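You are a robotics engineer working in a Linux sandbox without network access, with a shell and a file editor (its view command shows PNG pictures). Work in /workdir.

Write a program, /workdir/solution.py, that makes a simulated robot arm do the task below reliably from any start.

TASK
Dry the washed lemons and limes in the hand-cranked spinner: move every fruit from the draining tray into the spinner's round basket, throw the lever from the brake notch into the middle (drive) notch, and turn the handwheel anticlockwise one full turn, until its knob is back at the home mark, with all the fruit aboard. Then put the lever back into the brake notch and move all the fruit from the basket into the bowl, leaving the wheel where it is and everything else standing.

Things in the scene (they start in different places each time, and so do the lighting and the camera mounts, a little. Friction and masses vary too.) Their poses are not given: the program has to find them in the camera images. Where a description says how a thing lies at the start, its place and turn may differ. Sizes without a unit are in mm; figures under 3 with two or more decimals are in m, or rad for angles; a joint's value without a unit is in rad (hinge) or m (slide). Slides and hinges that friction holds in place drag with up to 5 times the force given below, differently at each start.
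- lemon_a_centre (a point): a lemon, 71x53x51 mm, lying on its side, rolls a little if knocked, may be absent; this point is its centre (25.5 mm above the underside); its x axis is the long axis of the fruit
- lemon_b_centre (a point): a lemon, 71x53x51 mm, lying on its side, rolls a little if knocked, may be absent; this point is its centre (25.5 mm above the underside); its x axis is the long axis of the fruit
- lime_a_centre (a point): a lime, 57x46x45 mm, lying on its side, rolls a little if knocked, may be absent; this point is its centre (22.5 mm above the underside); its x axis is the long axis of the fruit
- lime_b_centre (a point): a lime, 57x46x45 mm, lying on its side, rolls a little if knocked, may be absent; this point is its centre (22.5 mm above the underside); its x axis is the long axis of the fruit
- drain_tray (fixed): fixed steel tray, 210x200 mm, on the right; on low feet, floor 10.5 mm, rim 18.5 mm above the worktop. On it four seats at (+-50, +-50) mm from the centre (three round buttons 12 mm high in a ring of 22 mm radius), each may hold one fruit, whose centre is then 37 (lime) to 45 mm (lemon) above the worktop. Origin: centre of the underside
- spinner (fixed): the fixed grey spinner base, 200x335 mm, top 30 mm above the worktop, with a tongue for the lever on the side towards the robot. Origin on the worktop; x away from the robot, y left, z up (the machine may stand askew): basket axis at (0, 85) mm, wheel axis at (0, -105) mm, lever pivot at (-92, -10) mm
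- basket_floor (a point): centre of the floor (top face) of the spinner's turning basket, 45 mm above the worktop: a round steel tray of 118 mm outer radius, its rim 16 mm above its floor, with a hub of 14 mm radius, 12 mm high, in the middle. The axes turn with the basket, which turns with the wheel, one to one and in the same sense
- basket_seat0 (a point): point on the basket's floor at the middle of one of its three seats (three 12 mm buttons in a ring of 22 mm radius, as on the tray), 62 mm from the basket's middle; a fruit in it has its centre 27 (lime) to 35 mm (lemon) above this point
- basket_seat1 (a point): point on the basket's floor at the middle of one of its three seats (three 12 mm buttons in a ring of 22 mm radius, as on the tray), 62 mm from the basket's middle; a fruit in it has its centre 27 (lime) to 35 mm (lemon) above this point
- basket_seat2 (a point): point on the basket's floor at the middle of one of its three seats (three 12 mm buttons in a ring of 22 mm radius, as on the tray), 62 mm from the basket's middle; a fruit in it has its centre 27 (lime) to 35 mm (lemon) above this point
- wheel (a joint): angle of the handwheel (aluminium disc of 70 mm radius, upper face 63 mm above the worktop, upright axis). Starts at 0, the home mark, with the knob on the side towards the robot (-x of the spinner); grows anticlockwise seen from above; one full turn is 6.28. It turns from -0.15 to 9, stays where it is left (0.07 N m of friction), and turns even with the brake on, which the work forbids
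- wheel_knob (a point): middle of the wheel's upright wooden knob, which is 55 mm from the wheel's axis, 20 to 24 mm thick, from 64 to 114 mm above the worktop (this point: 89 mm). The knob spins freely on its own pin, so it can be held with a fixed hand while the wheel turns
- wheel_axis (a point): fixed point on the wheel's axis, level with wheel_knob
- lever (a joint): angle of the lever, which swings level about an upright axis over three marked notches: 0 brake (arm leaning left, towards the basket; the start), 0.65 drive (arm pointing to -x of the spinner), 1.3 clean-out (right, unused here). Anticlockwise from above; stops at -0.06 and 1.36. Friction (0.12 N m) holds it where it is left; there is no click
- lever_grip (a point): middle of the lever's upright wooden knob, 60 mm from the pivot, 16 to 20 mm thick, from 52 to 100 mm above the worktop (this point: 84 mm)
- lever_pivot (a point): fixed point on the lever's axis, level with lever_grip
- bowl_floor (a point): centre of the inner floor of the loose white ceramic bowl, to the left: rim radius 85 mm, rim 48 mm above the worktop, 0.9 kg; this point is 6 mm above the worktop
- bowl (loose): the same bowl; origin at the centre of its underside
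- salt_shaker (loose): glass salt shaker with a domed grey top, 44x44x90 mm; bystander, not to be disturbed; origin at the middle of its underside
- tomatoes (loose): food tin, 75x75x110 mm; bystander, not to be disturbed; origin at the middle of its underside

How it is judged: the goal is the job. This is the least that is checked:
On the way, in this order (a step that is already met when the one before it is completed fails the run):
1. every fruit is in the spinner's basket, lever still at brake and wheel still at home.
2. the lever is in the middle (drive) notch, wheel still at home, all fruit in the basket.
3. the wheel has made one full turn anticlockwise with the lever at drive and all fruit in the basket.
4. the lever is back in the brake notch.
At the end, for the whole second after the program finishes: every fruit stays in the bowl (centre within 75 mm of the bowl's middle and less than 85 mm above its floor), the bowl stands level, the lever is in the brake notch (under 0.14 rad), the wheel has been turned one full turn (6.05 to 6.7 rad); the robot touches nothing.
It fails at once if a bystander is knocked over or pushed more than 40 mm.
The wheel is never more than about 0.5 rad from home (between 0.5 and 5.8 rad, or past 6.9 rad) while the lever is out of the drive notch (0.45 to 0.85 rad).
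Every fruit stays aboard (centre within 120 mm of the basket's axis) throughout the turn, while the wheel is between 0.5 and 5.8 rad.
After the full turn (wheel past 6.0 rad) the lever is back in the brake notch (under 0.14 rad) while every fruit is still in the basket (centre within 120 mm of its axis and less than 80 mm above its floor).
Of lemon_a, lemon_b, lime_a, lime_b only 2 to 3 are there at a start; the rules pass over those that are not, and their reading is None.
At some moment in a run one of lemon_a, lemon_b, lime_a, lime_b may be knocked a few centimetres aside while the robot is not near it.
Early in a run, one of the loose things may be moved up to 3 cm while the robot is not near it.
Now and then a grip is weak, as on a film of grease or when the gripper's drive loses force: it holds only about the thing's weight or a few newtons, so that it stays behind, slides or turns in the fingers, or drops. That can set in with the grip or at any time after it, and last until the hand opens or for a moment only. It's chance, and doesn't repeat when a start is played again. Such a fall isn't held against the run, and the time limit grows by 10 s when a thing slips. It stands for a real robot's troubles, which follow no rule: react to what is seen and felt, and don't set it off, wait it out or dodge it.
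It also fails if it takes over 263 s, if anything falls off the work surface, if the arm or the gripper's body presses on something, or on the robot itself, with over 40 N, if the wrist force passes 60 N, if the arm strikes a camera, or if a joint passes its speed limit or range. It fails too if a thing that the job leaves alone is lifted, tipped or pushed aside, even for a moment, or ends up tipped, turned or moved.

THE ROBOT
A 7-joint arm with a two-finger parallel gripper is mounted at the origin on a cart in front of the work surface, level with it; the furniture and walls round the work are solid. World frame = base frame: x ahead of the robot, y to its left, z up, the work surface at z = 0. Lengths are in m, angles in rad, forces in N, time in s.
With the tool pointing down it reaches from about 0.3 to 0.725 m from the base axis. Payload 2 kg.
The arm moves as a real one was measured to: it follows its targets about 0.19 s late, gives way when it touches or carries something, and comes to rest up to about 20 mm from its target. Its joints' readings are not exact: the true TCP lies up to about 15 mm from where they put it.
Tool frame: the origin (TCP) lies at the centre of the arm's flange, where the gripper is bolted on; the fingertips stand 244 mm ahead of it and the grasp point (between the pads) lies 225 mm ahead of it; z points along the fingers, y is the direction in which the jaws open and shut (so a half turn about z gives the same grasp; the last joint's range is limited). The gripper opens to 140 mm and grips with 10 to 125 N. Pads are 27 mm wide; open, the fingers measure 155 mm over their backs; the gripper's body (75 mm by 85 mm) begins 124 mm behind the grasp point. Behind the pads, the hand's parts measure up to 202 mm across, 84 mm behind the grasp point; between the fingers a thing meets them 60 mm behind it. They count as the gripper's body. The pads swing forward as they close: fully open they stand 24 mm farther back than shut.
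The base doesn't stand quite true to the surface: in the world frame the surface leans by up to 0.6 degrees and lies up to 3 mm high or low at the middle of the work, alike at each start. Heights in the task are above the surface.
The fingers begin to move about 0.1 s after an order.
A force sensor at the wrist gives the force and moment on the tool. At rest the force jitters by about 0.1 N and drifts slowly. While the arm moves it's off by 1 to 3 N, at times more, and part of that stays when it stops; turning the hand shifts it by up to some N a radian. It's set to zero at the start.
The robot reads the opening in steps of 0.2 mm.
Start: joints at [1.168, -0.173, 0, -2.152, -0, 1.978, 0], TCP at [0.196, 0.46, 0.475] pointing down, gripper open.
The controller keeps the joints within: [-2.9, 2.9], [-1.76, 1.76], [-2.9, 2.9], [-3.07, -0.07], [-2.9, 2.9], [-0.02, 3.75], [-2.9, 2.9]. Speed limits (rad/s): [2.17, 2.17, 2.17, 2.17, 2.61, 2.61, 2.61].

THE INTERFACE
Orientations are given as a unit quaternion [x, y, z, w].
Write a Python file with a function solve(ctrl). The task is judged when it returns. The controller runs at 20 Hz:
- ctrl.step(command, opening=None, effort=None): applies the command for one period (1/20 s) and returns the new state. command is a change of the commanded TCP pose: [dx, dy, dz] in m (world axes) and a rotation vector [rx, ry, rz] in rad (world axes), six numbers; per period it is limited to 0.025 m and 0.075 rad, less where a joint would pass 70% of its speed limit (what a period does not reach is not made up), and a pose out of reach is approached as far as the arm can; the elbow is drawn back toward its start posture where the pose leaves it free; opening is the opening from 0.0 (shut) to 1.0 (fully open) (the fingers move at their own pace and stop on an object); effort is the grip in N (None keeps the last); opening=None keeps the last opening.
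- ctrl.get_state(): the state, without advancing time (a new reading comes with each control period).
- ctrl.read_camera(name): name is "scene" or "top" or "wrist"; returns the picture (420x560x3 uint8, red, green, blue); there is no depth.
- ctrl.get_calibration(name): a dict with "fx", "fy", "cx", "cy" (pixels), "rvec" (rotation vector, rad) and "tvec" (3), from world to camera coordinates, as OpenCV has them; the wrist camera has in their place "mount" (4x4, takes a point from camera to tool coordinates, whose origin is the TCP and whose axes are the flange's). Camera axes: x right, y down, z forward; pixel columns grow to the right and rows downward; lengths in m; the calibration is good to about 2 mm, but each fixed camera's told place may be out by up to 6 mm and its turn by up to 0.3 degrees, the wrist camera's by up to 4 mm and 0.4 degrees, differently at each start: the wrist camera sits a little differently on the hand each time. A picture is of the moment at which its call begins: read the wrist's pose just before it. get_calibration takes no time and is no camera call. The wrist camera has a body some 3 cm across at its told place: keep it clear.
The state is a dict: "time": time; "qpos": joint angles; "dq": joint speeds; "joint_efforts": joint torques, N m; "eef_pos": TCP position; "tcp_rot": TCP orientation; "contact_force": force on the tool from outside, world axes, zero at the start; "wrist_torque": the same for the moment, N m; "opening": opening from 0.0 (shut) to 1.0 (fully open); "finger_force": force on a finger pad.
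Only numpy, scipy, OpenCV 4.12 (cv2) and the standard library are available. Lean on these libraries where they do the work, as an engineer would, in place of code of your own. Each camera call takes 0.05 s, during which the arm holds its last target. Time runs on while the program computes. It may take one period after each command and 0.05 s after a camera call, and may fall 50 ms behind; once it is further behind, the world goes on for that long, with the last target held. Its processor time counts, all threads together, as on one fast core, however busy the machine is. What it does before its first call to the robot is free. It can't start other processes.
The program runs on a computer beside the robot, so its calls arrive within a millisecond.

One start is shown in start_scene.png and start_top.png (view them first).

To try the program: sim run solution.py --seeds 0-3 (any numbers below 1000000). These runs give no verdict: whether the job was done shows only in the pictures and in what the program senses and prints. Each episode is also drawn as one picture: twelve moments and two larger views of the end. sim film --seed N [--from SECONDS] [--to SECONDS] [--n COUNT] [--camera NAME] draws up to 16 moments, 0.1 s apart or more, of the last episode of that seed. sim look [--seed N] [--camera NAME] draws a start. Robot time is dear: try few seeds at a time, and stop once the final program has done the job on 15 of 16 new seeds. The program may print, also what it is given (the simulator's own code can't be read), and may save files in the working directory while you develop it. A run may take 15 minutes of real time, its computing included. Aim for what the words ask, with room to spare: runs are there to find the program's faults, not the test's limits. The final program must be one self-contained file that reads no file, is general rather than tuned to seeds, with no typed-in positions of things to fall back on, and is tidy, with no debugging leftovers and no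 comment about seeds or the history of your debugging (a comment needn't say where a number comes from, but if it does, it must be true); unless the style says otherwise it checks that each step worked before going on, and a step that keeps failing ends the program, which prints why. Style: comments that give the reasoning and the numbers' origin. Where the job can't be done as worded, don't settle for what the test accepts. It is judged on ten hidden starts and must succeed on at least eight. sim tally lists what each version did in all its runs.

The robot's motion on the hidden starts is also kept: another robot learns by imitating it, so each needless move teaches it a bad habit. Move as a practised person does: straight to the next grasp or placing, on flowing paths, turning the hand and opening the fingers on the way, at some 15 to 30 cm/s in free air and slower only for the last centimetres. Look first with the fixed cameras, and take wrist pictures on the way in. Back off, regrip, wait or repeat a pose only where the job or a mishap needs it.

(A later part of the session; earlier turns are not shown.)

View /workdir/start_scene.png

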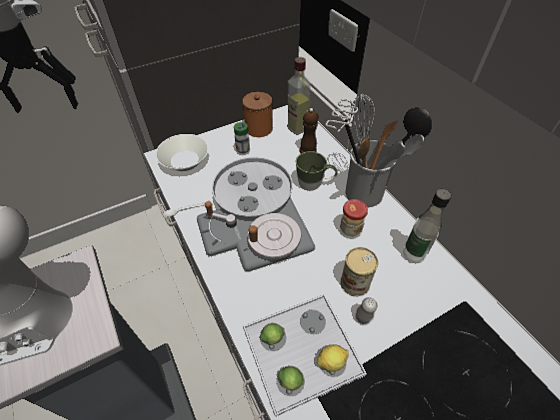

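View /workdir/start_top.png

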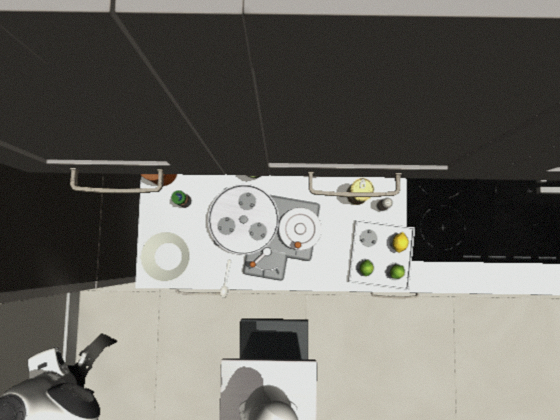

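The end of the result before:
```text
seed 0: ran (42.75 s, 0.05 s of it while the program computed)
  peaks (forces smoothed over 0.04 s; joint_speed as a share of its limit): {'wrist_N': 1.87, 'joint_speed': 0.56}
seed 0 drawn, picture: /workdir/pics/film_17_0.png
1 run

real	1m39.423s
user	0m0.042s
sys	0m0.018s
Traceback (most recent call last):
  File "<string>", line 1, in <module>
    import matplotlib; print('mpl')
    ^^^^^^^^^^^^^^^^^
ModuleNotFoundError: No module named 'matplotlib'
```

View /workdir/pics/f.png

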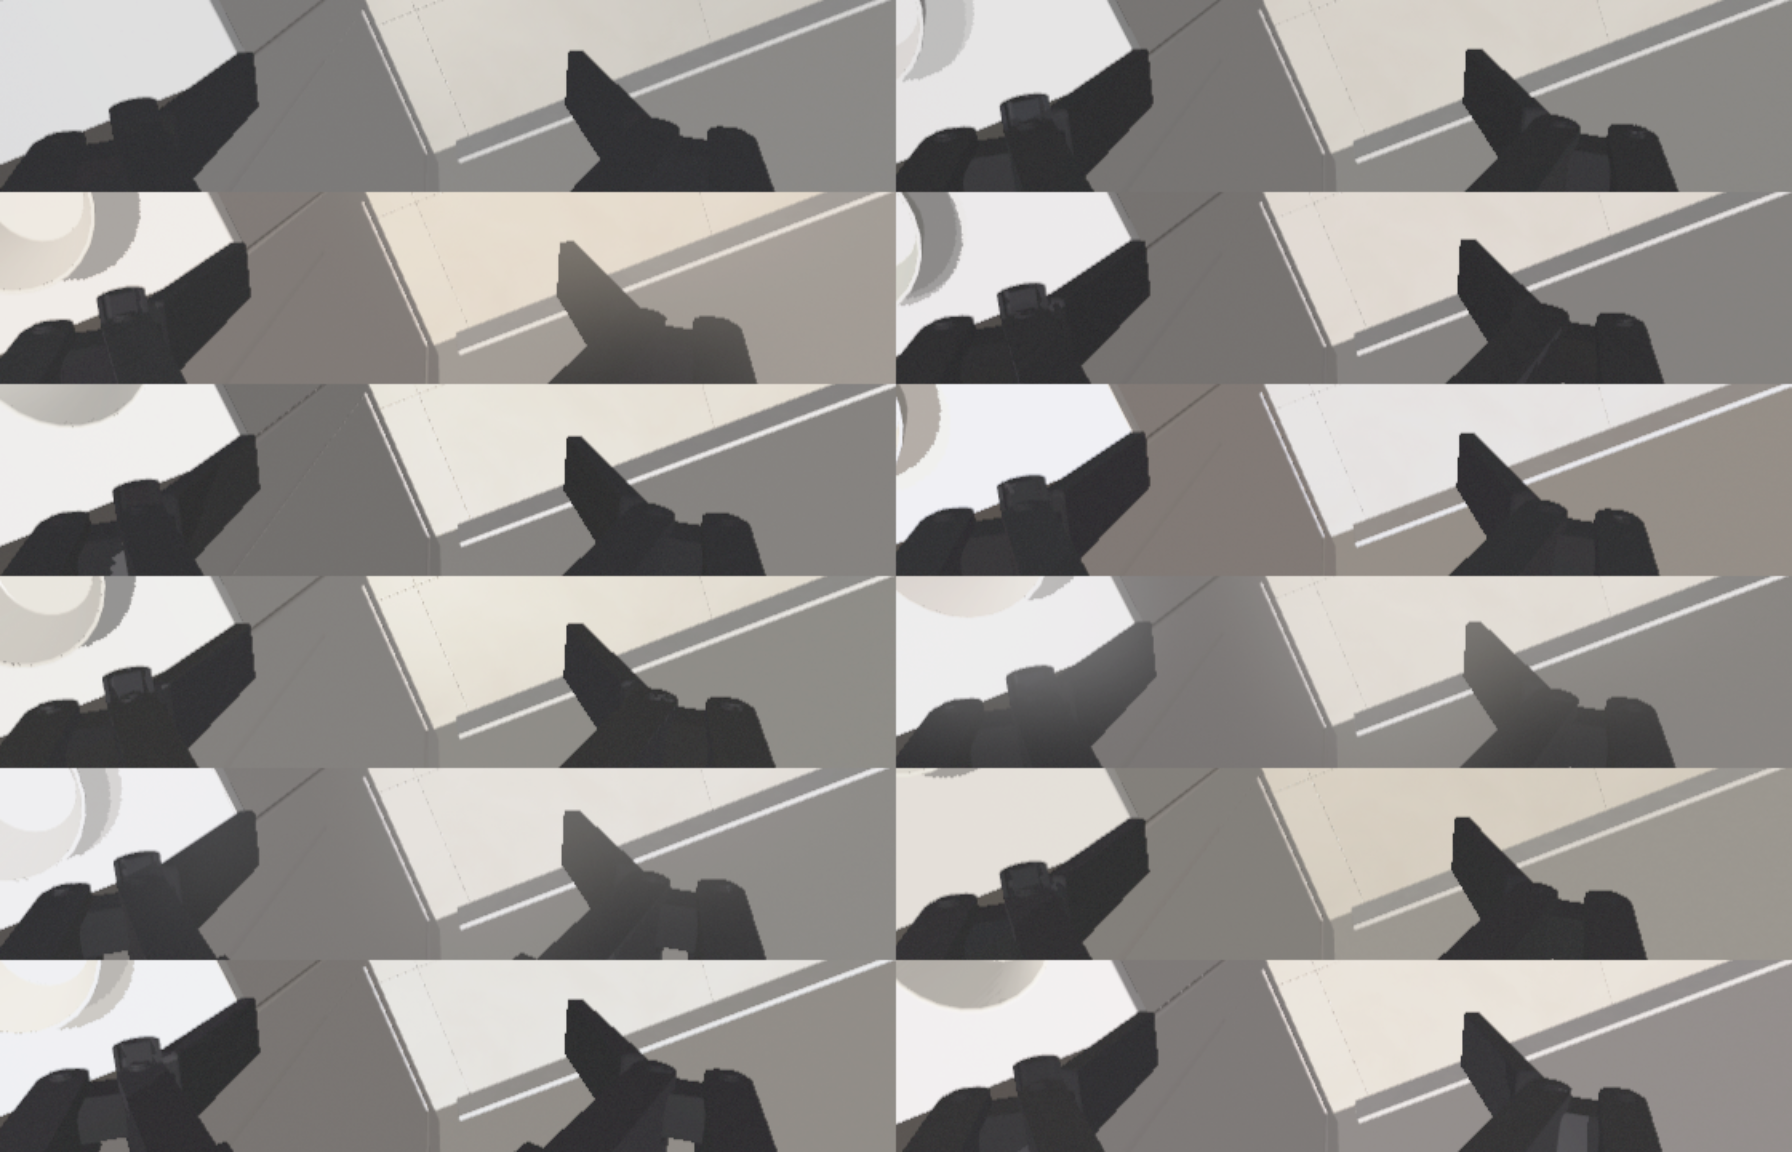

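```bash
cd /workdir; cat > dev/p1.py <<'E'
import pickle,cv2,numpy as np
from scipy.spatial.transform import Rotation as Ro
np.set_printoptions(precision=1,suppress=True,linewidth=200)
log,pics,cal=pickle.load(open('data/probe_0.pkl','rb'))
for i,(p,q,o,s) in enumerate(log):
    if i%5==0:
        Rc=Ro.from_quat(q);Ra=Ro.from_quat(s['tcp_rot'])
        print('%.2f'%s['time'],p*1e3,(s['eef_pos']-p)*1e3,(Ra*Rc.inv()).as_rotvec()*1e3,'grasp err',(s['eef_pos']+Ra.apply([0,0,.225])-p-Rc.apply([0,0,.225]))*1e3,s['contact_force'],o,round(s['opening'],3))
w=[im[:,:,::-1] for c,t,s,im in pics if c=='wrist']
print(len(w))
while len(w)%12:w.append(w[0]*0)
for g in range(len(w)//12):
    cv2.imwrite(f'pics/w{g}.png',np.vstack([np.hstack(w[g*12+r*3:g*12+r*3+3]) for r in range(4)]))
w=[im[:,:,::-1] for c,t,s,im in pics if c!='wrist'][2:]
w=w[:2]+w[2:8:3]+w[8:]
while len(w)%12:w.append(w[0]*0)
cv2.imwrite(f'pics/s.png',np.vstack([np.hstack(w[r*3:r*3+3]) for r in range(4)]))
E
python3 dev/p1.py
```

View /workdir/pics/w0.png

View /workdir/pics/w1.png

View /workdir/pics/w2.png

View /workdir/pics/s.png

```text
0.20 [196.1 460.2 473.3] [-0.  0. -0.] [ 0.  -0.   0.1] grasp err [-0.  0. -0.] [-0.2 -0.  -0.2] 1.0 1.0
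0.50 [200.2 455.1 472.9] [-4.1  5.2  0.3] [-0.   0.1 16.7] grasp err [-4.1  5.1  0.3] [-0.1 -0.   0.1] 1.0 1.0
0.75 [217.2 433.4 471.5] [-14.7  22.9  -0.7] [-3.9  4.4 72.6] grasp err [-15.6  22.   -0.7] [-1.2  0.6  0.3] 1.0 1.0
1.05 [250.2 391.6 468.8] [-21.5  41.4  -2.5] [ -9.7  16.1 124.8] grasp err [-24.9  39.   -2.5] [-0.7  1.  -0.2] 1.0 1.0
1.30 [296.2 333.2 465.1] [-28.9  54.5  -0.4] [ -9.2  23.6 166.8] grasp err [-34.   52.   -0.4] [-1.   0.5 -0.3] 1.0 1.0
1.60 [348.7 266.6 460.8] [-30.1  53.    1.4] [ -5.6  26.5 178.4] grasp err [-35.9  51.1   1.4] [ 0.3  1.3 -0.1] 1.0 1.0
1.85 [399.5 202.1 456.6] [-31.2  50.9   1.4] [ -0.6  23.5 179.9] grasp err [-36.4  50.2   1.4] [ 2.4 -0.5 -0.9] 1.0 1.0
2.15 [440.9 149.6 453.2] [-29.6  32.5   2.5] [ 16.   15.9 142.4] grasp err [-33.4  35.8   2.6] [ 1.  -0.3 -0.2] 1.0 1.0
2.40 [467.6 115.7 451. ] [-27.3  20.2  -0.1] [ 18.7   9.3 105.8] grasp err [-29.6  24.2  -0. ] [ 2.  -1.8 -0.8] 1.0 1.0
2.70 [478.7 101.6 450.1] [-14.3   5.3  -2. ] [ 5.7  7.  56.3] grasp err [-15.9   6.5  -2. ] [ 1.9 -1.5 -0.7] 1.0 1.0
2.95 [480. 100. 450.] [-6.9 -2.6 -2.9] [-1.8  6.7 30.6] grasp err [-8.4 -3.  -2.9] [ 2.5 -1.9  0.1] 1.0 1.0
3.20 [480. 100. 450.] [-5.8 -2.9 -2.8] [-4.6  6.  25.9] grasp err [-7.2 -4.  -2.8] [ 2.1 -1.9 -0.3] 1.0 1.0
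3.45 [480. 100. 450.] [-6.1 -2.1 -2.5] [-5.4  5.4 23.7] grasp err [-7.3 -3.4 -2.5] [ 2.  -1.8 -0.2] 1.0 1.0
3.70 [480. 100. 450.] [-6.1 -2.1 -2.4] [-6.2  5.3 20.1] grasp err [-7.3 -3.5 -2.4] [ 1.9 -1.7 -0.3] 1.0 1.0
4.00 [480. 100. 450.] [-6.2 -1.9 -2.4] [-7.1  5.3 16.7] grasp err [-7.4 -3.5 -2.4] [ 1.6 -1.6 -0.3] 1.0 1.0
4.30 [480.3  93.4 449.6] [-6.4  4.2 -2. ] [-8.1  5.3 17.8] grasp err [-7.6  2.4 -2. ] [ 2.  -1.5 -0.2] 1.0 1.0
4.55 [481.5  65.8 447.8] [-5.7 22.4 -0.2] [-9.   5.2 15.6] grasp err [-6.9 20.4 -0.1] [ 2.2 -0.7 -0.3] 1.0 1.0
4.85 [483.8  12.4 444.3] [-3.2 43.8  3.2] [-7.8  6.  13.4] grasp err [-4.6 42.1  3.2] [ 2.  -1.3 -0.4] 1.0 1.0
5.10 [487.1 -62.2 439.4] [-2.4 59.9  5.5] [ 1.2  9.  21.3] grasp err [-4.5 60.2  5.5] [ 1.2 -1.1 -0.7] 1.0 1.0
5.40 [ 490.7 -147.2  433.9] [-8.3 62.   3. ] [ 9.9  4.8 22.2] grasp err [-9.3 64.2  3. ] [ 1.3 -0.7 -1.3] 1.0 1.0
5.65 [ 494.3 -229.6  428.5] [-13.   64.6   3.6] [ 0.9  1.3 26.6] grasp err [-13.3  64.8   3.6] [ 1.4 -2.4  0.5] 1.0 1.0
5.95 [ 497.2 -296.7  424.1] [-13.5  50.1   2.6] [-0.7 -0.8 15.7] grasp err [-13.4  49.9   2.6] [ 2.9 -2.1  0.3] 1.0 1.0
6.20 [ 499.1 -339.9  421.3] [-11.1  37.    1.3] [-7.4 -9.   6. ] grasp err [-9.  35.3  1.3] [ 2.2 -3.2  0.3] 1.0 1.0
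6.50 [ 499.9 -357.9  420.1] [-8.  13.8 -3.1] [-19.3  -9.3  -9.1] grasp err [-6.   9.4 -3.1] [ 1.4 -3.2 -0.2] 1.0 1.0
6.75 [ 500. -360.  420.] [-4.7  5.  -3.9] [-21.1  -6.9 -14.9] grasp err [-3.2  0.2 -3.8] [ 2.1 -2.7  0. ] 1.0 1.0
7.00 [ 500. -360.  420.] [-3.2  3.9 -3.9] [-16.3  -9.7 -14. ] grasp err [-1.   0.3 -3.9] [ 1.7 -2.3 -0.1] 1.0 1.0
7.25 [ 500. -360.  420.] [-2.5  3.9 -4.3] [-11.  -13.1 -12.6] grasp err [ 0.4  1.4 -4.2] [ 1.8 -2.5 -0.4] 1.0 1.0
7.50 [ 500. -360.  420.] [-2.2  3.5 -4.7] [ -6.2 -16.1 -12. ] grasp err [ 1.4  2.1 -4.7] [ 2.2 -2.9 -0.1] 1.0 1.0
7.90 [ 500.  -360.   419.9] [-1.8  3.2 -5.1] [  0.1 -20.1 -11.2] grasp err [ 2.7  3.2 -5. ] [ 2.3 -2.5 -0.2] 1.0 1.0
8.15 [ 500.  -360.   408.6] [-1.7  3.2  5.8] [  2.2 -20.8 -10.2] grasp err [3.  3.7 5.9] [ 2.2 -2.4  0.4] 1.0 1.0
8.40 [ 500.  -360.   378.5] [-0.8  2.4 25.3] [ 11.5  -8.4 -10.1] grasp err [ 1.1  5.  25.3] [ 1.7 -2.8  1.2] 1.0 1.0
8.65 [ 500.  -360.   354.1] [ 0.7  1.2 18.1] [ 12.6   1.9 -11.1] grasp err [ 0.3  4.1 18.2] [ 2.  -3.8 -0.6] 1.0 1.0
8.90 [ 500. -360.  350.] [ 1.4  1.  -0.8] [ 14.    7.4 -11. ] grasp err [-0.2  4.2 -0.7] [ 1.9 -2.9 -1. ] 1.0 1.0
9.15 [ 500. -360.  350.] [ 1.6  0.6 -2.6] [ 15.5   4.7 -10.4] grasp err [ 0.5  4.1 -2.6] [ 1.8 -3.  -0.1] 1.0 1.0
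9.40 [ 500. -360.  350.] [ 1.5  0.4 -2.9] [15.9  4.2 -8. ] grasp err [ 0.6  4.  -2.9] [ 1.9 -3.   0.2] 1.0 1.0
9.65 [ 500. -360.  350.] [ 1.5  0.3 -3.2] [16.4  4.1 -5.6] grasp err [ 0.6  3.9 -3.2] [ 1.8 -3.2  0.2] 1.0 1.0
9.95 [ 500. -360.  350.] [ 1.5  0.1 -3.5] [16.9  3.9 -3. ] grasp err [ 0.6  3.9 -3.5] [ 1.9 -3.1  0.3] 0.8 1.0
10.20 [ 500. -360.  350.] [ 1.5 -0.  -3.7] [17.2  3.7 -1.4] grasp err [ 0.6  3.9 -3.6] [ 1.9 -3.1  0.2] 0.8 0.8
10.45 [ 500. -360.  350.] [ 1.4 -0.1 -3.8] [17.6  3.7  0.4] grasp err [ 0.6  3.9 -3.8] [ 1.9 -2.9  0.1] 0.8 0.8
10.70 [ 500. -360.  350.] [ 1.4 -0.2 -4. ] [17.9  3.5  2. ] grasp err [ 0.6  3.8 -3.9] [ 2.2 -2.9  0.2] 0.8 0.8
10.95 [ 500. -360.  350.] [ 1.4 -0.3 -4.1] [18.2  3.4  3.4] grasp err [ 0.6  3.8 -4.1] [ 2.  -2.9  0.3] 0.8 0.8
11.30 [ 500. -360.  350.] [ 1.3 -0.4 -4.2] [18.4  3.1  4.8] grasp err [ 0.6  3.8 -4.1] [ 1.9 -3.  -0.1] 0.6 0.64
11.55 [ 500. -360.  350.] [ 1.3 -0.4 -4.3] [18.6  3.1  6. ] grasp err [ 0.6  3.8 -4.2] [ 2.  -2.7  0.2] 0.6 0.599
11.80 [ 500. -360.  350.] [ 1.3 -0.5 -4.3] [18.9  3.   7. ] grasp err [ 0.6  3.8 -4.3] [ 2.  -2.8  0.2] 0.6 0.599
12.05 [ 500. -360.  350.] [ 1.3 -0.5 -4.4] [19.1  2.9  8. ] grasp err [ 0.6  3.8 -4.3] [ 1.8 -2.8 -0.1] 0.6 0.599
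12.40 [ 500. -360.  350.] [ 1.2 -0.6 -4.5] [19.3  2.8  9. ] grasp err [ 0.6  3.8 -4.4] [ 1.8 -2.7  0.1] 0.4 0.599
12.65 [ 500. -360.  350.] [ 1.2 -0.6 -4.5] [19.4  2.7  9.6] grasp err [ 0.6  3.8 -4.4] [ 2.1 -2.7  0.1] 0.4 0.401
12.90 [ 500. -360.  350.] [ 1.2 -0.6 -4.5] [19.5  2.7 10.3] grasp err [ 0.6  3.8 -4.5] [ 2.1 -2.6  0.1] 0.4 0.401
13.15 [ 500. -360.  350.] [ 1.2 -0.7 -4.6] [19.7  2.6 11. ] grasp err [ 0.6  3.8 -4.5] [ 2.3 -2.8  0. ] 0.4 0.401
13.40 [ 500. -360.  350.] [ 1.2 -0.7 -4.6] [19.8  2.6 11.6] grasp err [ 0.6  3.8 -4.5] [ 2.  -2.8  0.1] 0.4 0.401
13.75 [ 500. -360.  350.] [ 1.1 -0.7 -4.6] [19.9  2.5 12.1] grasp err [ 0.6  3.8 -4.6] [ 1.8 -2.8  0. ] 0.2 0.202
14.00 [ 500. -360.  350.] [ 1.1 -0.7 -4.6] [20.   2.5 12.6] grasp err [ 0.6  3.8 -4.6] [ 2.1 -2.6  0.1] 0.2 0.2
14.25 [ 500. -360.  350.] [ 1.1 -0.8 -4.6] [20.1  2.4 13. ] grasp err [ 0.5  3.7 -4.6] [ 1.9 -2.7  0.2] 0.2 0.2
14.50 [ 500. -360.  350.] [ 1.1 -0.8 -4.7] [20.2  2.4 13.4] grasp err [ 0.5  3.7 -4.6] [ 1.9 -2.6  0.1] 0.2 0.2
14.85 [ 500. -360.  350.] [ 1.1 -0.8 -4.7] [20.3  2.3 13.8] grasp err [ 0.5  3.7 -4.6] [ 1.9 -2.9  0.1] 0 0.129
15.10 [ 500. -360.  350.] [ 1.1 -0.8 -4.7] [20.3  2.3 14.1] grasp err [ 0.5  3.7 -4.6] [ 2.1 -2.6  0.1] 0 0.0
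15.35 [ 500. -360.  350.] [ 1.1 -0.8 -4.7] [20.4  2.3 14.3] grasp err [ 0.5  3.7 -4.6] [ 1.9 -2.9  0.2] 0 0.0
15.60 [ 500. -360.  350.] [ 1.1 -0.8 -4.7] [20.4  2.2 14.6] grasp err [ 0.5  3.8 -4.6] [ 1.8 -3.1  0.2] 0 0.0
15.95 [ 500. -360.  350.] [ 1.1 -0.9 -4.7] [20.5  2.2 14.9] grasp err [ 0.5  3.7 -4.7] [ 2.  -2.6  0. ] 0.55 0.0
16.20 [ 500. -360.  350.] [ 1.1 -0.9 -4.7] [20.5  2.2 15.1] grasp err [ 0.5  3.8 -4.7] [ 2.  -2.8  0. ] 0.55 0.339
16.45 [ 500. -360.  350.] [ 1.1 -0.9 -4.7] [20.5  2.1 15.3] grasp err [ 0.5  3.7 -4.7] [ 1.9 -2.7 -0.1] 0.55 0.55
16.70 [ 500. -360.  350.] [ 1.1 -0.9 -4.7] [20.5  2.1 15.4] grasp err [ 0.6  3.7 -4.7] [ 1.9 -2.7 -0. ] 0.55 0.55
16.95 [ 500. -360.  350.] [ 1.1 -0.9 -4.7] [20.6  2.1 15.6] grasp err [ 0.6  3.7 -4.7] [ 2.  -2.7  0.1] 0.55 0.55
17.30 [ 500.  -360.   357.9] [  1.   -0.9 -12.6] [20.6  2.1 15.7] grasp err [  0.5   3.7 -12.6] [ 1.8 -2.9 -0. ] 0.55 0.55
17.55 [ 500. -360.  360.] [  1.   -0.8 -10.4] [16.6 -3.7 16.1] grasp err [  1.8   3.  -10.4] [ 1.9 -2.7 -0.7] 0.55 0.55
17.80 [ 500. -360.  360.] [ 1.  -0.7 -7.6] [14.2 -7.4 16.3] grasp err [ 2.6  2.5 -7.6] [ 1.6 -2.3 -0.4] 0.55 0.55
18.05 [ 500. -360.  360.] [ 1.  -0.7 -7.7] [14.2 -7.3 16.4] grasp err [ 2.6  2.5 -7.6] [ 1.8 -2.5 -0.4] 0.55 0.55
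18.30 [ 500. -360.  360.] [ 1.  -0.7 -7.7] [14.2 -7.4 16.5] grasp err [ 2.6  2.5 -7.6] [ 2.  -2.6 -0.4] 0.55 0.55
18.55 [ 500. -360.  355.] [ 1.  -0.7 -2.7] [14.2 -7.4 16.6] grasp err [ 2.6  2.5 -2.6] [ 1.9 -2.5 -0.4] 0.55 0.55
18.80 [ 500. -360.  350.] [ 0.6 -0.6  1.7] [15.  -6.2 16.5] grasp err [2.  2.8 1.7] [ 1.8 -2.4 -0.5] 0.55 0.55
19.05 [ 500. -360.  350.] [ 0.2 -0.4  0.3] [16.6 -3.9 16.5] grasp err [1.1 3.4 0.3] [ 2.4 -3.  -0.2] 0.55 0.55
19.30 [ 500. -360.  350.] [ 0.2 -0.4  0.2] [16.6 -3.9 16.5] grasp err [1.1 3.4 0.3] [ 2.2 -2.9 -0.2] 0.55 0.55
19.55 [ 500. -360.  350.] [ 0.2 -0.4  0.2] [16.6 -3.9 16.5] grasp err [1.1 3.4 0.3] [ 2.2 -3.  -0.4] 0.55 0.55
19.80 [ 502.1 -360.   350. ] [-1.9 -0.3  0.3] [16.6 -3.9 16.5] grasp err [-1.   3.4  0.3] [ 2.3 -2.6 -0.2] 0.55 0.55
20.05 [ 510. -360.  350.] [-8.2  1.7 -0.5] [17.9 -3.3 16.1] grasp err [-7.5  5.7 -0.5] [ 1.8 -2.7 -0.2] 0.55 0.55
20.30 [ 510. -360.  350.] [-5.8  3.5 -1.7] [19.  -2.7 16.6] grasp err [-5.3  7.7 -1.7] [ 2.  -2.7  0. ] 0.55 0.55
20.55 [ 510. -360.  350.] [-5.6  3.3 -1.7] [18.8 -2.9 16.6] grasp err [-5.   7.6 -1.6] [ 2.2 -2.8 -0.2] 0.55 0.55
20.80 [ 510. -360.  350.] [-5.6  3.3 -1.6] [18.8 -3.  16.6] grasp err [-5.   7.5 -1.6] [ 2.2 -2.8 -0.1] 0.55 0.55
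21.05 [ 509.6 -360.   350. ] [-5.3  3.3 -1.6] [18.8 -3.  16.6] grasp err [-4.6  7.5 -1.6] [ 2.1 -2.8 -0. ] 0.55 0.55
21.30 [ 500. -360.  350.] [ 4.   2.7 -1.6] [18.6 -2.8 15.7] grasp err [ 4.6  6.9 -1.6] [ 2.1 -2.  -0.2] 0.55 0.55
21.55 [ 500. -360.  350.] [ 1.8 -0.3 -1.6] [18.1 -2.6 10. ] grasp err [ 2.4  3.8 -1.6] [ 1.7 -2.2 -0.3] 0.55 0.55
21.80 [ 500. -360.  350.] [ 1.7 -0.5 -1.6] [18.2 -2.6  9.7] grasp err [ 2.3  3.6 -1.6] [ 2.3 -2.4 -0.4] 0.55 0.55
22.05 [ 500. -360.  350.] [ 1.7 -0.5 -1.6] [18.2 -2.6  9.7] grasp err [ 2.3  3.6 -1.6] [ 2.1 -2.3 -0.2] 0.55 0.55
22.30 [ 500. -360.  350.] [ 1.7 -0.5 -1.6] [18.2 -2.6  9.7] grasp err [ 2.3  3.6 -1.6] [ 2.1 -2.2 -0.3] 0.55 0.55
22.55 [ 500.  -350.4  350. ] [ 1.7 -9.8 -1.9] [18.6 -2.2 10.1] grasp err [ 2.2 -5.6 -1.8] [ 2.  -2.8 -0.4] 0.55 0.55
22.80 [ 500. -350.  350.] [ 3.1 -5.5 -4.6] [23.6  1.1 14.6] grasp err [ 2.8 -0.2 -4.5] [ 2.3 -2.1 -0.3] 0.55 0.55
23.05 [ 500. -350.  350.] [ 3.3 -5.  -4.9] [24.   1.3 15.1] grasp err [ 2.9  0.4 -4.9] [ 1.9 -2.5  0.2] 0.55 0.55
23.30 [ 500. -350.  350.] [ 3.3 -5.  -4.9] [24.   1.3 15. ] grasp err [ 3.   0.4 -4.9] [ 2.  -2.5  0.1] 0.55 0.55
23.55 [ 500. -350.  350.] [ 3.3 -5.  -4.9] [24.   1.3 15. ] grasp err [ 3.   0.4 -4.9] [ 2.1 -2.5  0.2] 0.55 0.55
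23.80 [ 500.  -357.9  350. ] [ 3.3  2.9 -4.9] [23.9  1.1 15. ] grasp err [ 3.   8.2 -4.9] [ 2.1 -2.5  0.1] 0.55 0.55
24.05 [ 500. -360.  350.] [ 1.9  2.8 -4.8] [22.5  0.5 11.5] grasp err [ 1.8  7.9 -4.7] [ 2.1 -2.4 -0.6] 0.55 0.55
24.30 [ 500. -360.  350.] [ 1.   1.5 -4.8] [22.4  0.4  9.1] grasp err [ 0.9  6.6 -4.7] [ 2.5 -2.7 -0.2] 0.55 0.55
24.55 [ 500. -360.  350.] [ 1.   1.5 -4.8] [22.4  0.4  9.1] grasp err [ 0.9  6.6 -4.7] [ 2.5 -2.7 -0.3] 0.55 0.55
24.80 [ 500. -360.  350.] [ 1.   1.5 -4.8] [22.4  0.4  9.1] grasp err [ 0.9  6.6 -4.7] [ 2.3 -2.4 -0. ] 0.55 0.55
25.05 [ 500.  -360.   350.3] [ 1.   1.5 -5.1] [22.3  0.6 -2. ] grasp err [ 0.9  6.6 -5. ] [ 2.4 -2.8 -0.1] 0.55 0.55
25.30 [ 500.  -360.   353.7] [ 0.9  1.4 -8.5] [  17.8    4.9 -131.6] grasp err [ 0.1  5.4 -8.4] [ 2.  -2.7  0. ] 0.55 0.55
25.55 [ 500.  -360.   361.3] [  1.5   1.6 -14.8] [  14.4    5.  -275. ] grasp err [  0.9   5.  -14.7] [ 2.1 -2.5 -0.6] 0.55 0.55
25.80 [ 500.  -360.   370.5] [  2.3   0.9 -16.6] [  11.    -7.6 -335.5] grasp err [  4.4   3.1 -16.6] [ 1.2 -1.5 -0.7] 0.55 0.55
26.05 [ 500.  -360.   377.4] [  2.2   0.5 -14.8] [  10.   -14.6 -275.3] grasp err [  5.7   2.3 -14.7] [ 0.7 -1.   0.1] 0.55 0.55
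26.30 [ 500.  -360.   379.9] [  1.9   0.6 -11.1] [  10.2  -15.  -135. ] grasp err [  5.4   2.6 -11. ] [ 0.7 -0.  -0.5] 0.55 0.55
26.55 [ 500. -360.  380.] [ 1.9  0.6 -9.7] [  9.9 -14.7 -58.3] grasp err [ 5.3  2.8 -9.7] [ 0.4 -0.2 -0.3] 0.55 0.55
26.80 [ 500. -360.  380.] [ 1.9  0.7 -9.7] [ 10.  -14.5 -48.2] grasp err [ 5.2  2.8 -9.7] [ 0.3 -0.5 -0.2] 0.55 0.55
27.05 [ 500. -360.  380.] [ 1.9  0.6 -9.7] [ 10.  -14.5 -46.7] grasp err [ 5.2  2.8 -9.7] [ 0.1 -0.3 -0.2] 0.55 0.55
27.30 [ 500. -360.  380.] [ 1.9  0.6 -9.7] [ 10.  -14.5 -46. ] grasp err [ 5.2  2.8 -9.7] [ 0.4 -0.3 -0.3] 0.55 0.55
27.65 [ 500.2 -359.2  380. ] [ 1.4 -0.6 -9.8] [  9.8 -14.3 -43.8] grasp err [ 4.6  1.5 -9.8] [ 0.3 -0.2 -0.2] 0.55 0.55
27.90 [ 503.2 -347.   380.6] [ -1.  -11.8 -10.4] [  9.3 -13.9 -12.1] grasp err [  2.2  -9.7 -10.3] [ 0.1 -0.5 -0.1] 0.55 0.55
28.20 [ 511.4 -313.1  382.3] [  0.4 -28.8  -9.5] [  8.9 -12.9  48.2] grasp err [  3.2 -26.7  -9.4] [ 0.2 -0.3 -0.3] 0.55 0.55
28.45 [ 525.1 -257.1  385. ] [ -2.4 -51.2 -10.2] [10.4 -7.8 98.8] grasp err [ -0.8 -48.7 -10.2] [-0.4 -1.4 -0.3] 0.55 0.55
28.75 [ 542.5 -185.6  388.5] [  0.2 -46.6  -8.8] [ 14.8  -1.8 108.8] grasp err [  0.4 -43.2  -8.8] [0.6 0.1 0.7] 0.55 0.55
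29.00 [ 561.1 -109.3  392.2] [ -4.9 -59.9  -8.5] [ 16.1  -1.2 136.9] grasp err [ -4.9 -56.2  -8.4] [ 2.1 -1.8  1. ] 0.55 0.55
29.30 [578.  -40.1 395.6] [ -3.2 -36.4  -8.4] [ 20.1  -4.1 102.9] grasp err [ -2.5 -31.8  -8.3] [1.2 0.  0.7] 0.55 0.55
29.55 [590.7  11.8 398.1] [-10.4 -36.5  -8.7] [21.1 -6.9 89.6] grasp err [ -9.  -31.7  -8.6] [ 1.7 -1.  -0.9] 0.55 0.55
29.85 [597.8  41.  399.6] [-10.6 -13.   -2.7] [ 17.6 -19.6  38.1] grasp err [-6.3 -9.  -2.6] [ 2.4 -0.2 -0.3] 0.55 0.55
30.10 [599.9  49.8 400. ] [-7.9 -5.7 -3.2] [ 19.7 -18.2  10.6] grasp err [-3.8 -1.3 -3.1] [ 1.7 -2.1  0.4] 0.55 0.55
30.35 [600.  50. 400.] [-5.5 -0.8 -3.7] [ 20.2 -17.   -3.9] grasp err [-1.6  3.8 -3.6] [ 2.3 -1.7 -0.3] 0.55 0.55
30.60 [600.  50. 400.] [-5.  -2.  -3.6] [ 17.3 -17.   -6.7] grasp err [-1.1  1.9 -3.5] [ 2.3 -2.2  0.2] 0.55 0.55
30.85 [600.  50. 400.] [-4.8 -2.  -3.6] [ 14.7 -17.2  -7. ] grasp err [-1.   1.3 -3.6] [ 2.2 -1.7  0.3] 0.55 0.55
31.10 [600.  50. 400.] [-4.8 -1.9 -3.7] [ 12.3 -17.3  -7.1] grasp err [-0.9  0.9 -3.7] [ 1.9 -1.9  0.5] 0.55 0.55
31.50 [602.1  50.  399.7] [-6.8 -1.8 -3.5] [  9.8 -17.5  -7.3] grasp err [-2.9  0.4 -3.5] [ 2.2 -1.8  0.1] 0.55 0.55
31.75 [625.4  50.  396.8] [-26.   -1.9   0.1] [  9.4 -18.9  -8.1] grasp err [-21.7   0.2   0.1] [ 1.  -1.5  0.2] 0.55 0.55
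32.00 [661.2  50.  392.4] [-38.4  -1.9   3.7] [ 14.2 -21.2 -11.2] grasp err [-33.6   1.2   3.8] [ 1.4 -1.7  0.1] 0.55 0.55
32.25 [679.3  50.  390.1] [-23.2  -2.3  -0.2] [ 20.1 -18.9 -16. ] grasp err [-18.9   2.2  -0.1] [ 2.8 -1.9 -0.5] 0.55 0.55
32.50 [680.  50. 390.] [-6.5 -2.1 -5.6] [ 20.9 -15.3 -18. ] grasp err [-3.   2.6 -5.5] [ 2.1 -1.5 -0.3] 0.55 0.55
32.75 [680.  50. 390.] [-4.2 -1.4 -4.5] [ 18.2 -15.  -17.5] grasp err [-0.8  2.6 -4.4] [ 2.  -2.1  0.5] 0.55 0.55
33.00 [680.  50. 390.] [-4.  -1.3 -3.9] [ 15.4 -15.5 -17.5] grasp err [-0.5  2.1 -3.8] [ 1.5 -2.   0.5] 0.55 0.55
33.25 [680.  50. 390.] [-4.  -1.4 -4. ] [ 12.9 -15.5 -17.9] grasp err [-0.5  1.5 -4. ] [ 1.8 -1.8  0.4] 0.55 0.55
33.60 [678.1  47.6 390. ] [-2.   1.1 -4.1] [ 10.2 -15.6 -18. ] grasp err [ 1.5  3.3 -4. ] [ 2.1 -1.9  0.1] 0.55 0.55
33.85 [654.8  18.5 390. ] [21.4 24.8 -4.5] [  6.  -15.  -26.1] grasp err [24.8 26.1 -4.5] [ 2.9 -1.6  0.9] 0.55 0.55
34.10 [610.7 -36.7 390. ] [48.9 46.8 -8.7] [-10.    8.9 -36.4] grasp err [46.8 44.6 -8.7] [ 2.8 -0.9  0.3] 0.55 0.55
34.35 [572.4 -84.5 390. ] [45.9 31.4 -5.7] [-17.3  18.1 -39.7] grasp err [41.7 27.6 -5.6] [ 2.8 -2.6  0.1] 0.55 0.55
34.60 [560.1 -99.9 390. ] [19.3  3.6 -3.2] [-14.4  20.6 -42.4] grasp err [14.6  0.5 -3.1] [ 1.1 -3.5  0.1] 0.55 0.55
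34.85 [ 560. -100.  390.] [ 6.6 -1.5 -3.3] [-12.9  19.2 -40.6] grasp err [ 2.3 -4.3 -3.3] [ 1.9 -2.  -0.1] 0.55 0.55
35.10 [ 560. -100.  390.] [ 5.8 -1.3 -4.4] [-12.8  18.8 -40.4] grasp err [ 1.5 -4.1 -4.3] [ 2.4 -2.  -0.2] 0.55 0.55
35.35 [ 560. -100.  390.] [ 5.9 -1.3 -4.4] [-12.8  18.6 -40.4] grasp err [ 1.6 -4.1 -4.4] [ 2.3 -2.1 -0. ] 0.55 0.55
35.60 [ 560. -100.  390.] [ 5.9 -0.9 -4.4] [-12.8  18.6 -39.6] grasp err [ 1.7 -3.7 -4.4] [ 2.  -2.2 -0.2] 0.55 0.55
35.95 [556.5 -96.5 390. ] [ 9.6 -3.8 -4.5] [-12.8  18.5 -56.1] grasp err [ 5.3 -6.6 -4.4] [ 2.1 -2.2  0.1] 0.55 0.55
36.20 [532.5 -72.5 390. ] [ 28.8 -21.   -6. ] [ -11.5   20.1 -134.7] grasp err [ 24.1 -23.3  -6. ] [ 2.3 -2.9 -0.2] 0.55 0.55
36.45 [494.7 -34.7 390. ] [ 43.2 -32.1  -6.7] [  -8.1   25.  -185.4] grasp err [ 37.4 -33.4  -6.7] [ 2.1 -2.6 -0.6] 0.55 0.55
36.70 [466.5  -6.5 390. ] [ 34.6 -20.3  -4.5] [  -8.6   27.3 -146.2] grasp err [ 28.3 -21.8  -4.4] [ 1.2 -0.7  0.1] 0.55 0.55
36.95 [460.   0. 390.] [12.5 -2.8 -2.6] [-10.1  23.9 -65.9] grasp err [ 7.1 -4.9 -2.5] [1.2 0.3 0.2] 0.55 0.55
37.20 [460.   0. 390.] [ 4.9 -0.6 -2.6] [-10.8  20.1 -42.5] grasp err [ 0.3 -2.9 -2.5] [ 1.5 -1.5  0.2] 0.55 0.55
37.45 [460.   0. 390.] [ 4.7 -0.6 -3. ] [-10.8  19.6 -40.6] grasp err [ 0.3 -2.9 -3. ] [ 1.6 -1.1  0. ] 0.55 0.55
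37.70 [460.   0. 390.] [ 4.7 -0.5 -3. ] [-10.8  19.5 -40.5] grasp err [ 0.3 -2.9 -2.9] [ 1.6 -1.4  0.1] 0.55 0.55
37.95 [460.   0. 390.] [ 4.7 -0.5 -3. ] [-10.8  19.5 -40.4] grasp err [ 0.3 -2.8 -2.9] [ 1.7 -1.2  0.4] 0.55 0.55
38.35 [461.    5.3 389.7] [ 3.8 -5.2 -2.7] [-10.8  19.4 -39.1] grasp err [-0.6 -7.5 -2.6] [ 1.8 -1.4  0.3] 0.55 0.55
38.60 [466.2  34.2 387.9] [ -1.3 -26.4  -0.7] [ -8.   16.9 -25.1] grasp err [ -5.1 -28.1  -0.7] [ 1.  -1.7 -0.7] 0.55 0.55
38.90 [476.5  90.8 384.5] [-12.  -46.2   2.4] [-4.6  7.9 -5. ] grasp err [-13.8 -47.3   2.4] [ 1.1 -2.   0.3] 0.55 0.55
39.15 [490. 165. 380.] [-20.  -62.1   4.3] [-7.6  0.6 -3.7] grasp err [-20.1 -63.8   4.3] [ 1.2 -0.9 -0.4] 0.55 0.55
39.45 [503.5 239.2 375.5] [-20.7 -53.3   3.8] [ 5.5  0.7 -4.4] grasp err [-20.8 -52.1   3.8] [ 0.3 -1.4  0.4] 0.55 0.55
39.70 [513.8 295.8 372.1] [-18.3 -47.5   3.4] [16.4 -7.5 -7.3] grasp err [-16.6 -43.8   3.4] [ 2.7 -0.6  0.1] 0.55 0.55
40.00 [519.  324.7 370.3] [-11.9 -20.7  -2. ] [ 24.3 -10.   -5.6] grasp err [ -9.6 -15.3  -1.9] [ 1.6  0.  -0.5] 0.55 0.55
40.25 [520. 330. 370.] [-6.8 -6.8 -3.3] [27.3 -5.7 -6.3] grasp err [-5.6 -0.6 -3.2] [ 1.1 -0.6  0.2] 0.55 0.55
40.50 [520. 330. 370.] [-4.3 -3.5 -3.6] [24.9 -5.7 -7. ] grasp err [-3.   2.1 -3.5] [ 1.4 -0.6  0.2] 0.55 0.55
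40.75 [520. 330. 370.] [-3.5 -4.1 -3.5] [20.9 -8.1 -8.7] grasp err [-1.6  0.6 -3.4] [ 1.3 -0.6  0.2] 0.55 0.55
41.00 [520. 330. 370.] [-3.4 -3.8 -3.7] [ 17.3 -10.2  -8.6] grasp err [-1.1  0.1 -3.6] [ 0.9 -0.3  0.1] 0.55 0.55
41.25 [520. 330. 370.] [-3.3 -3.7 -3.8] [ 14.1 -12.2  -8.8] grasp err [-0.5 -0.6 -3.8] [ 1.3 -0.5 -0.2] 0.55 0.55
35
```

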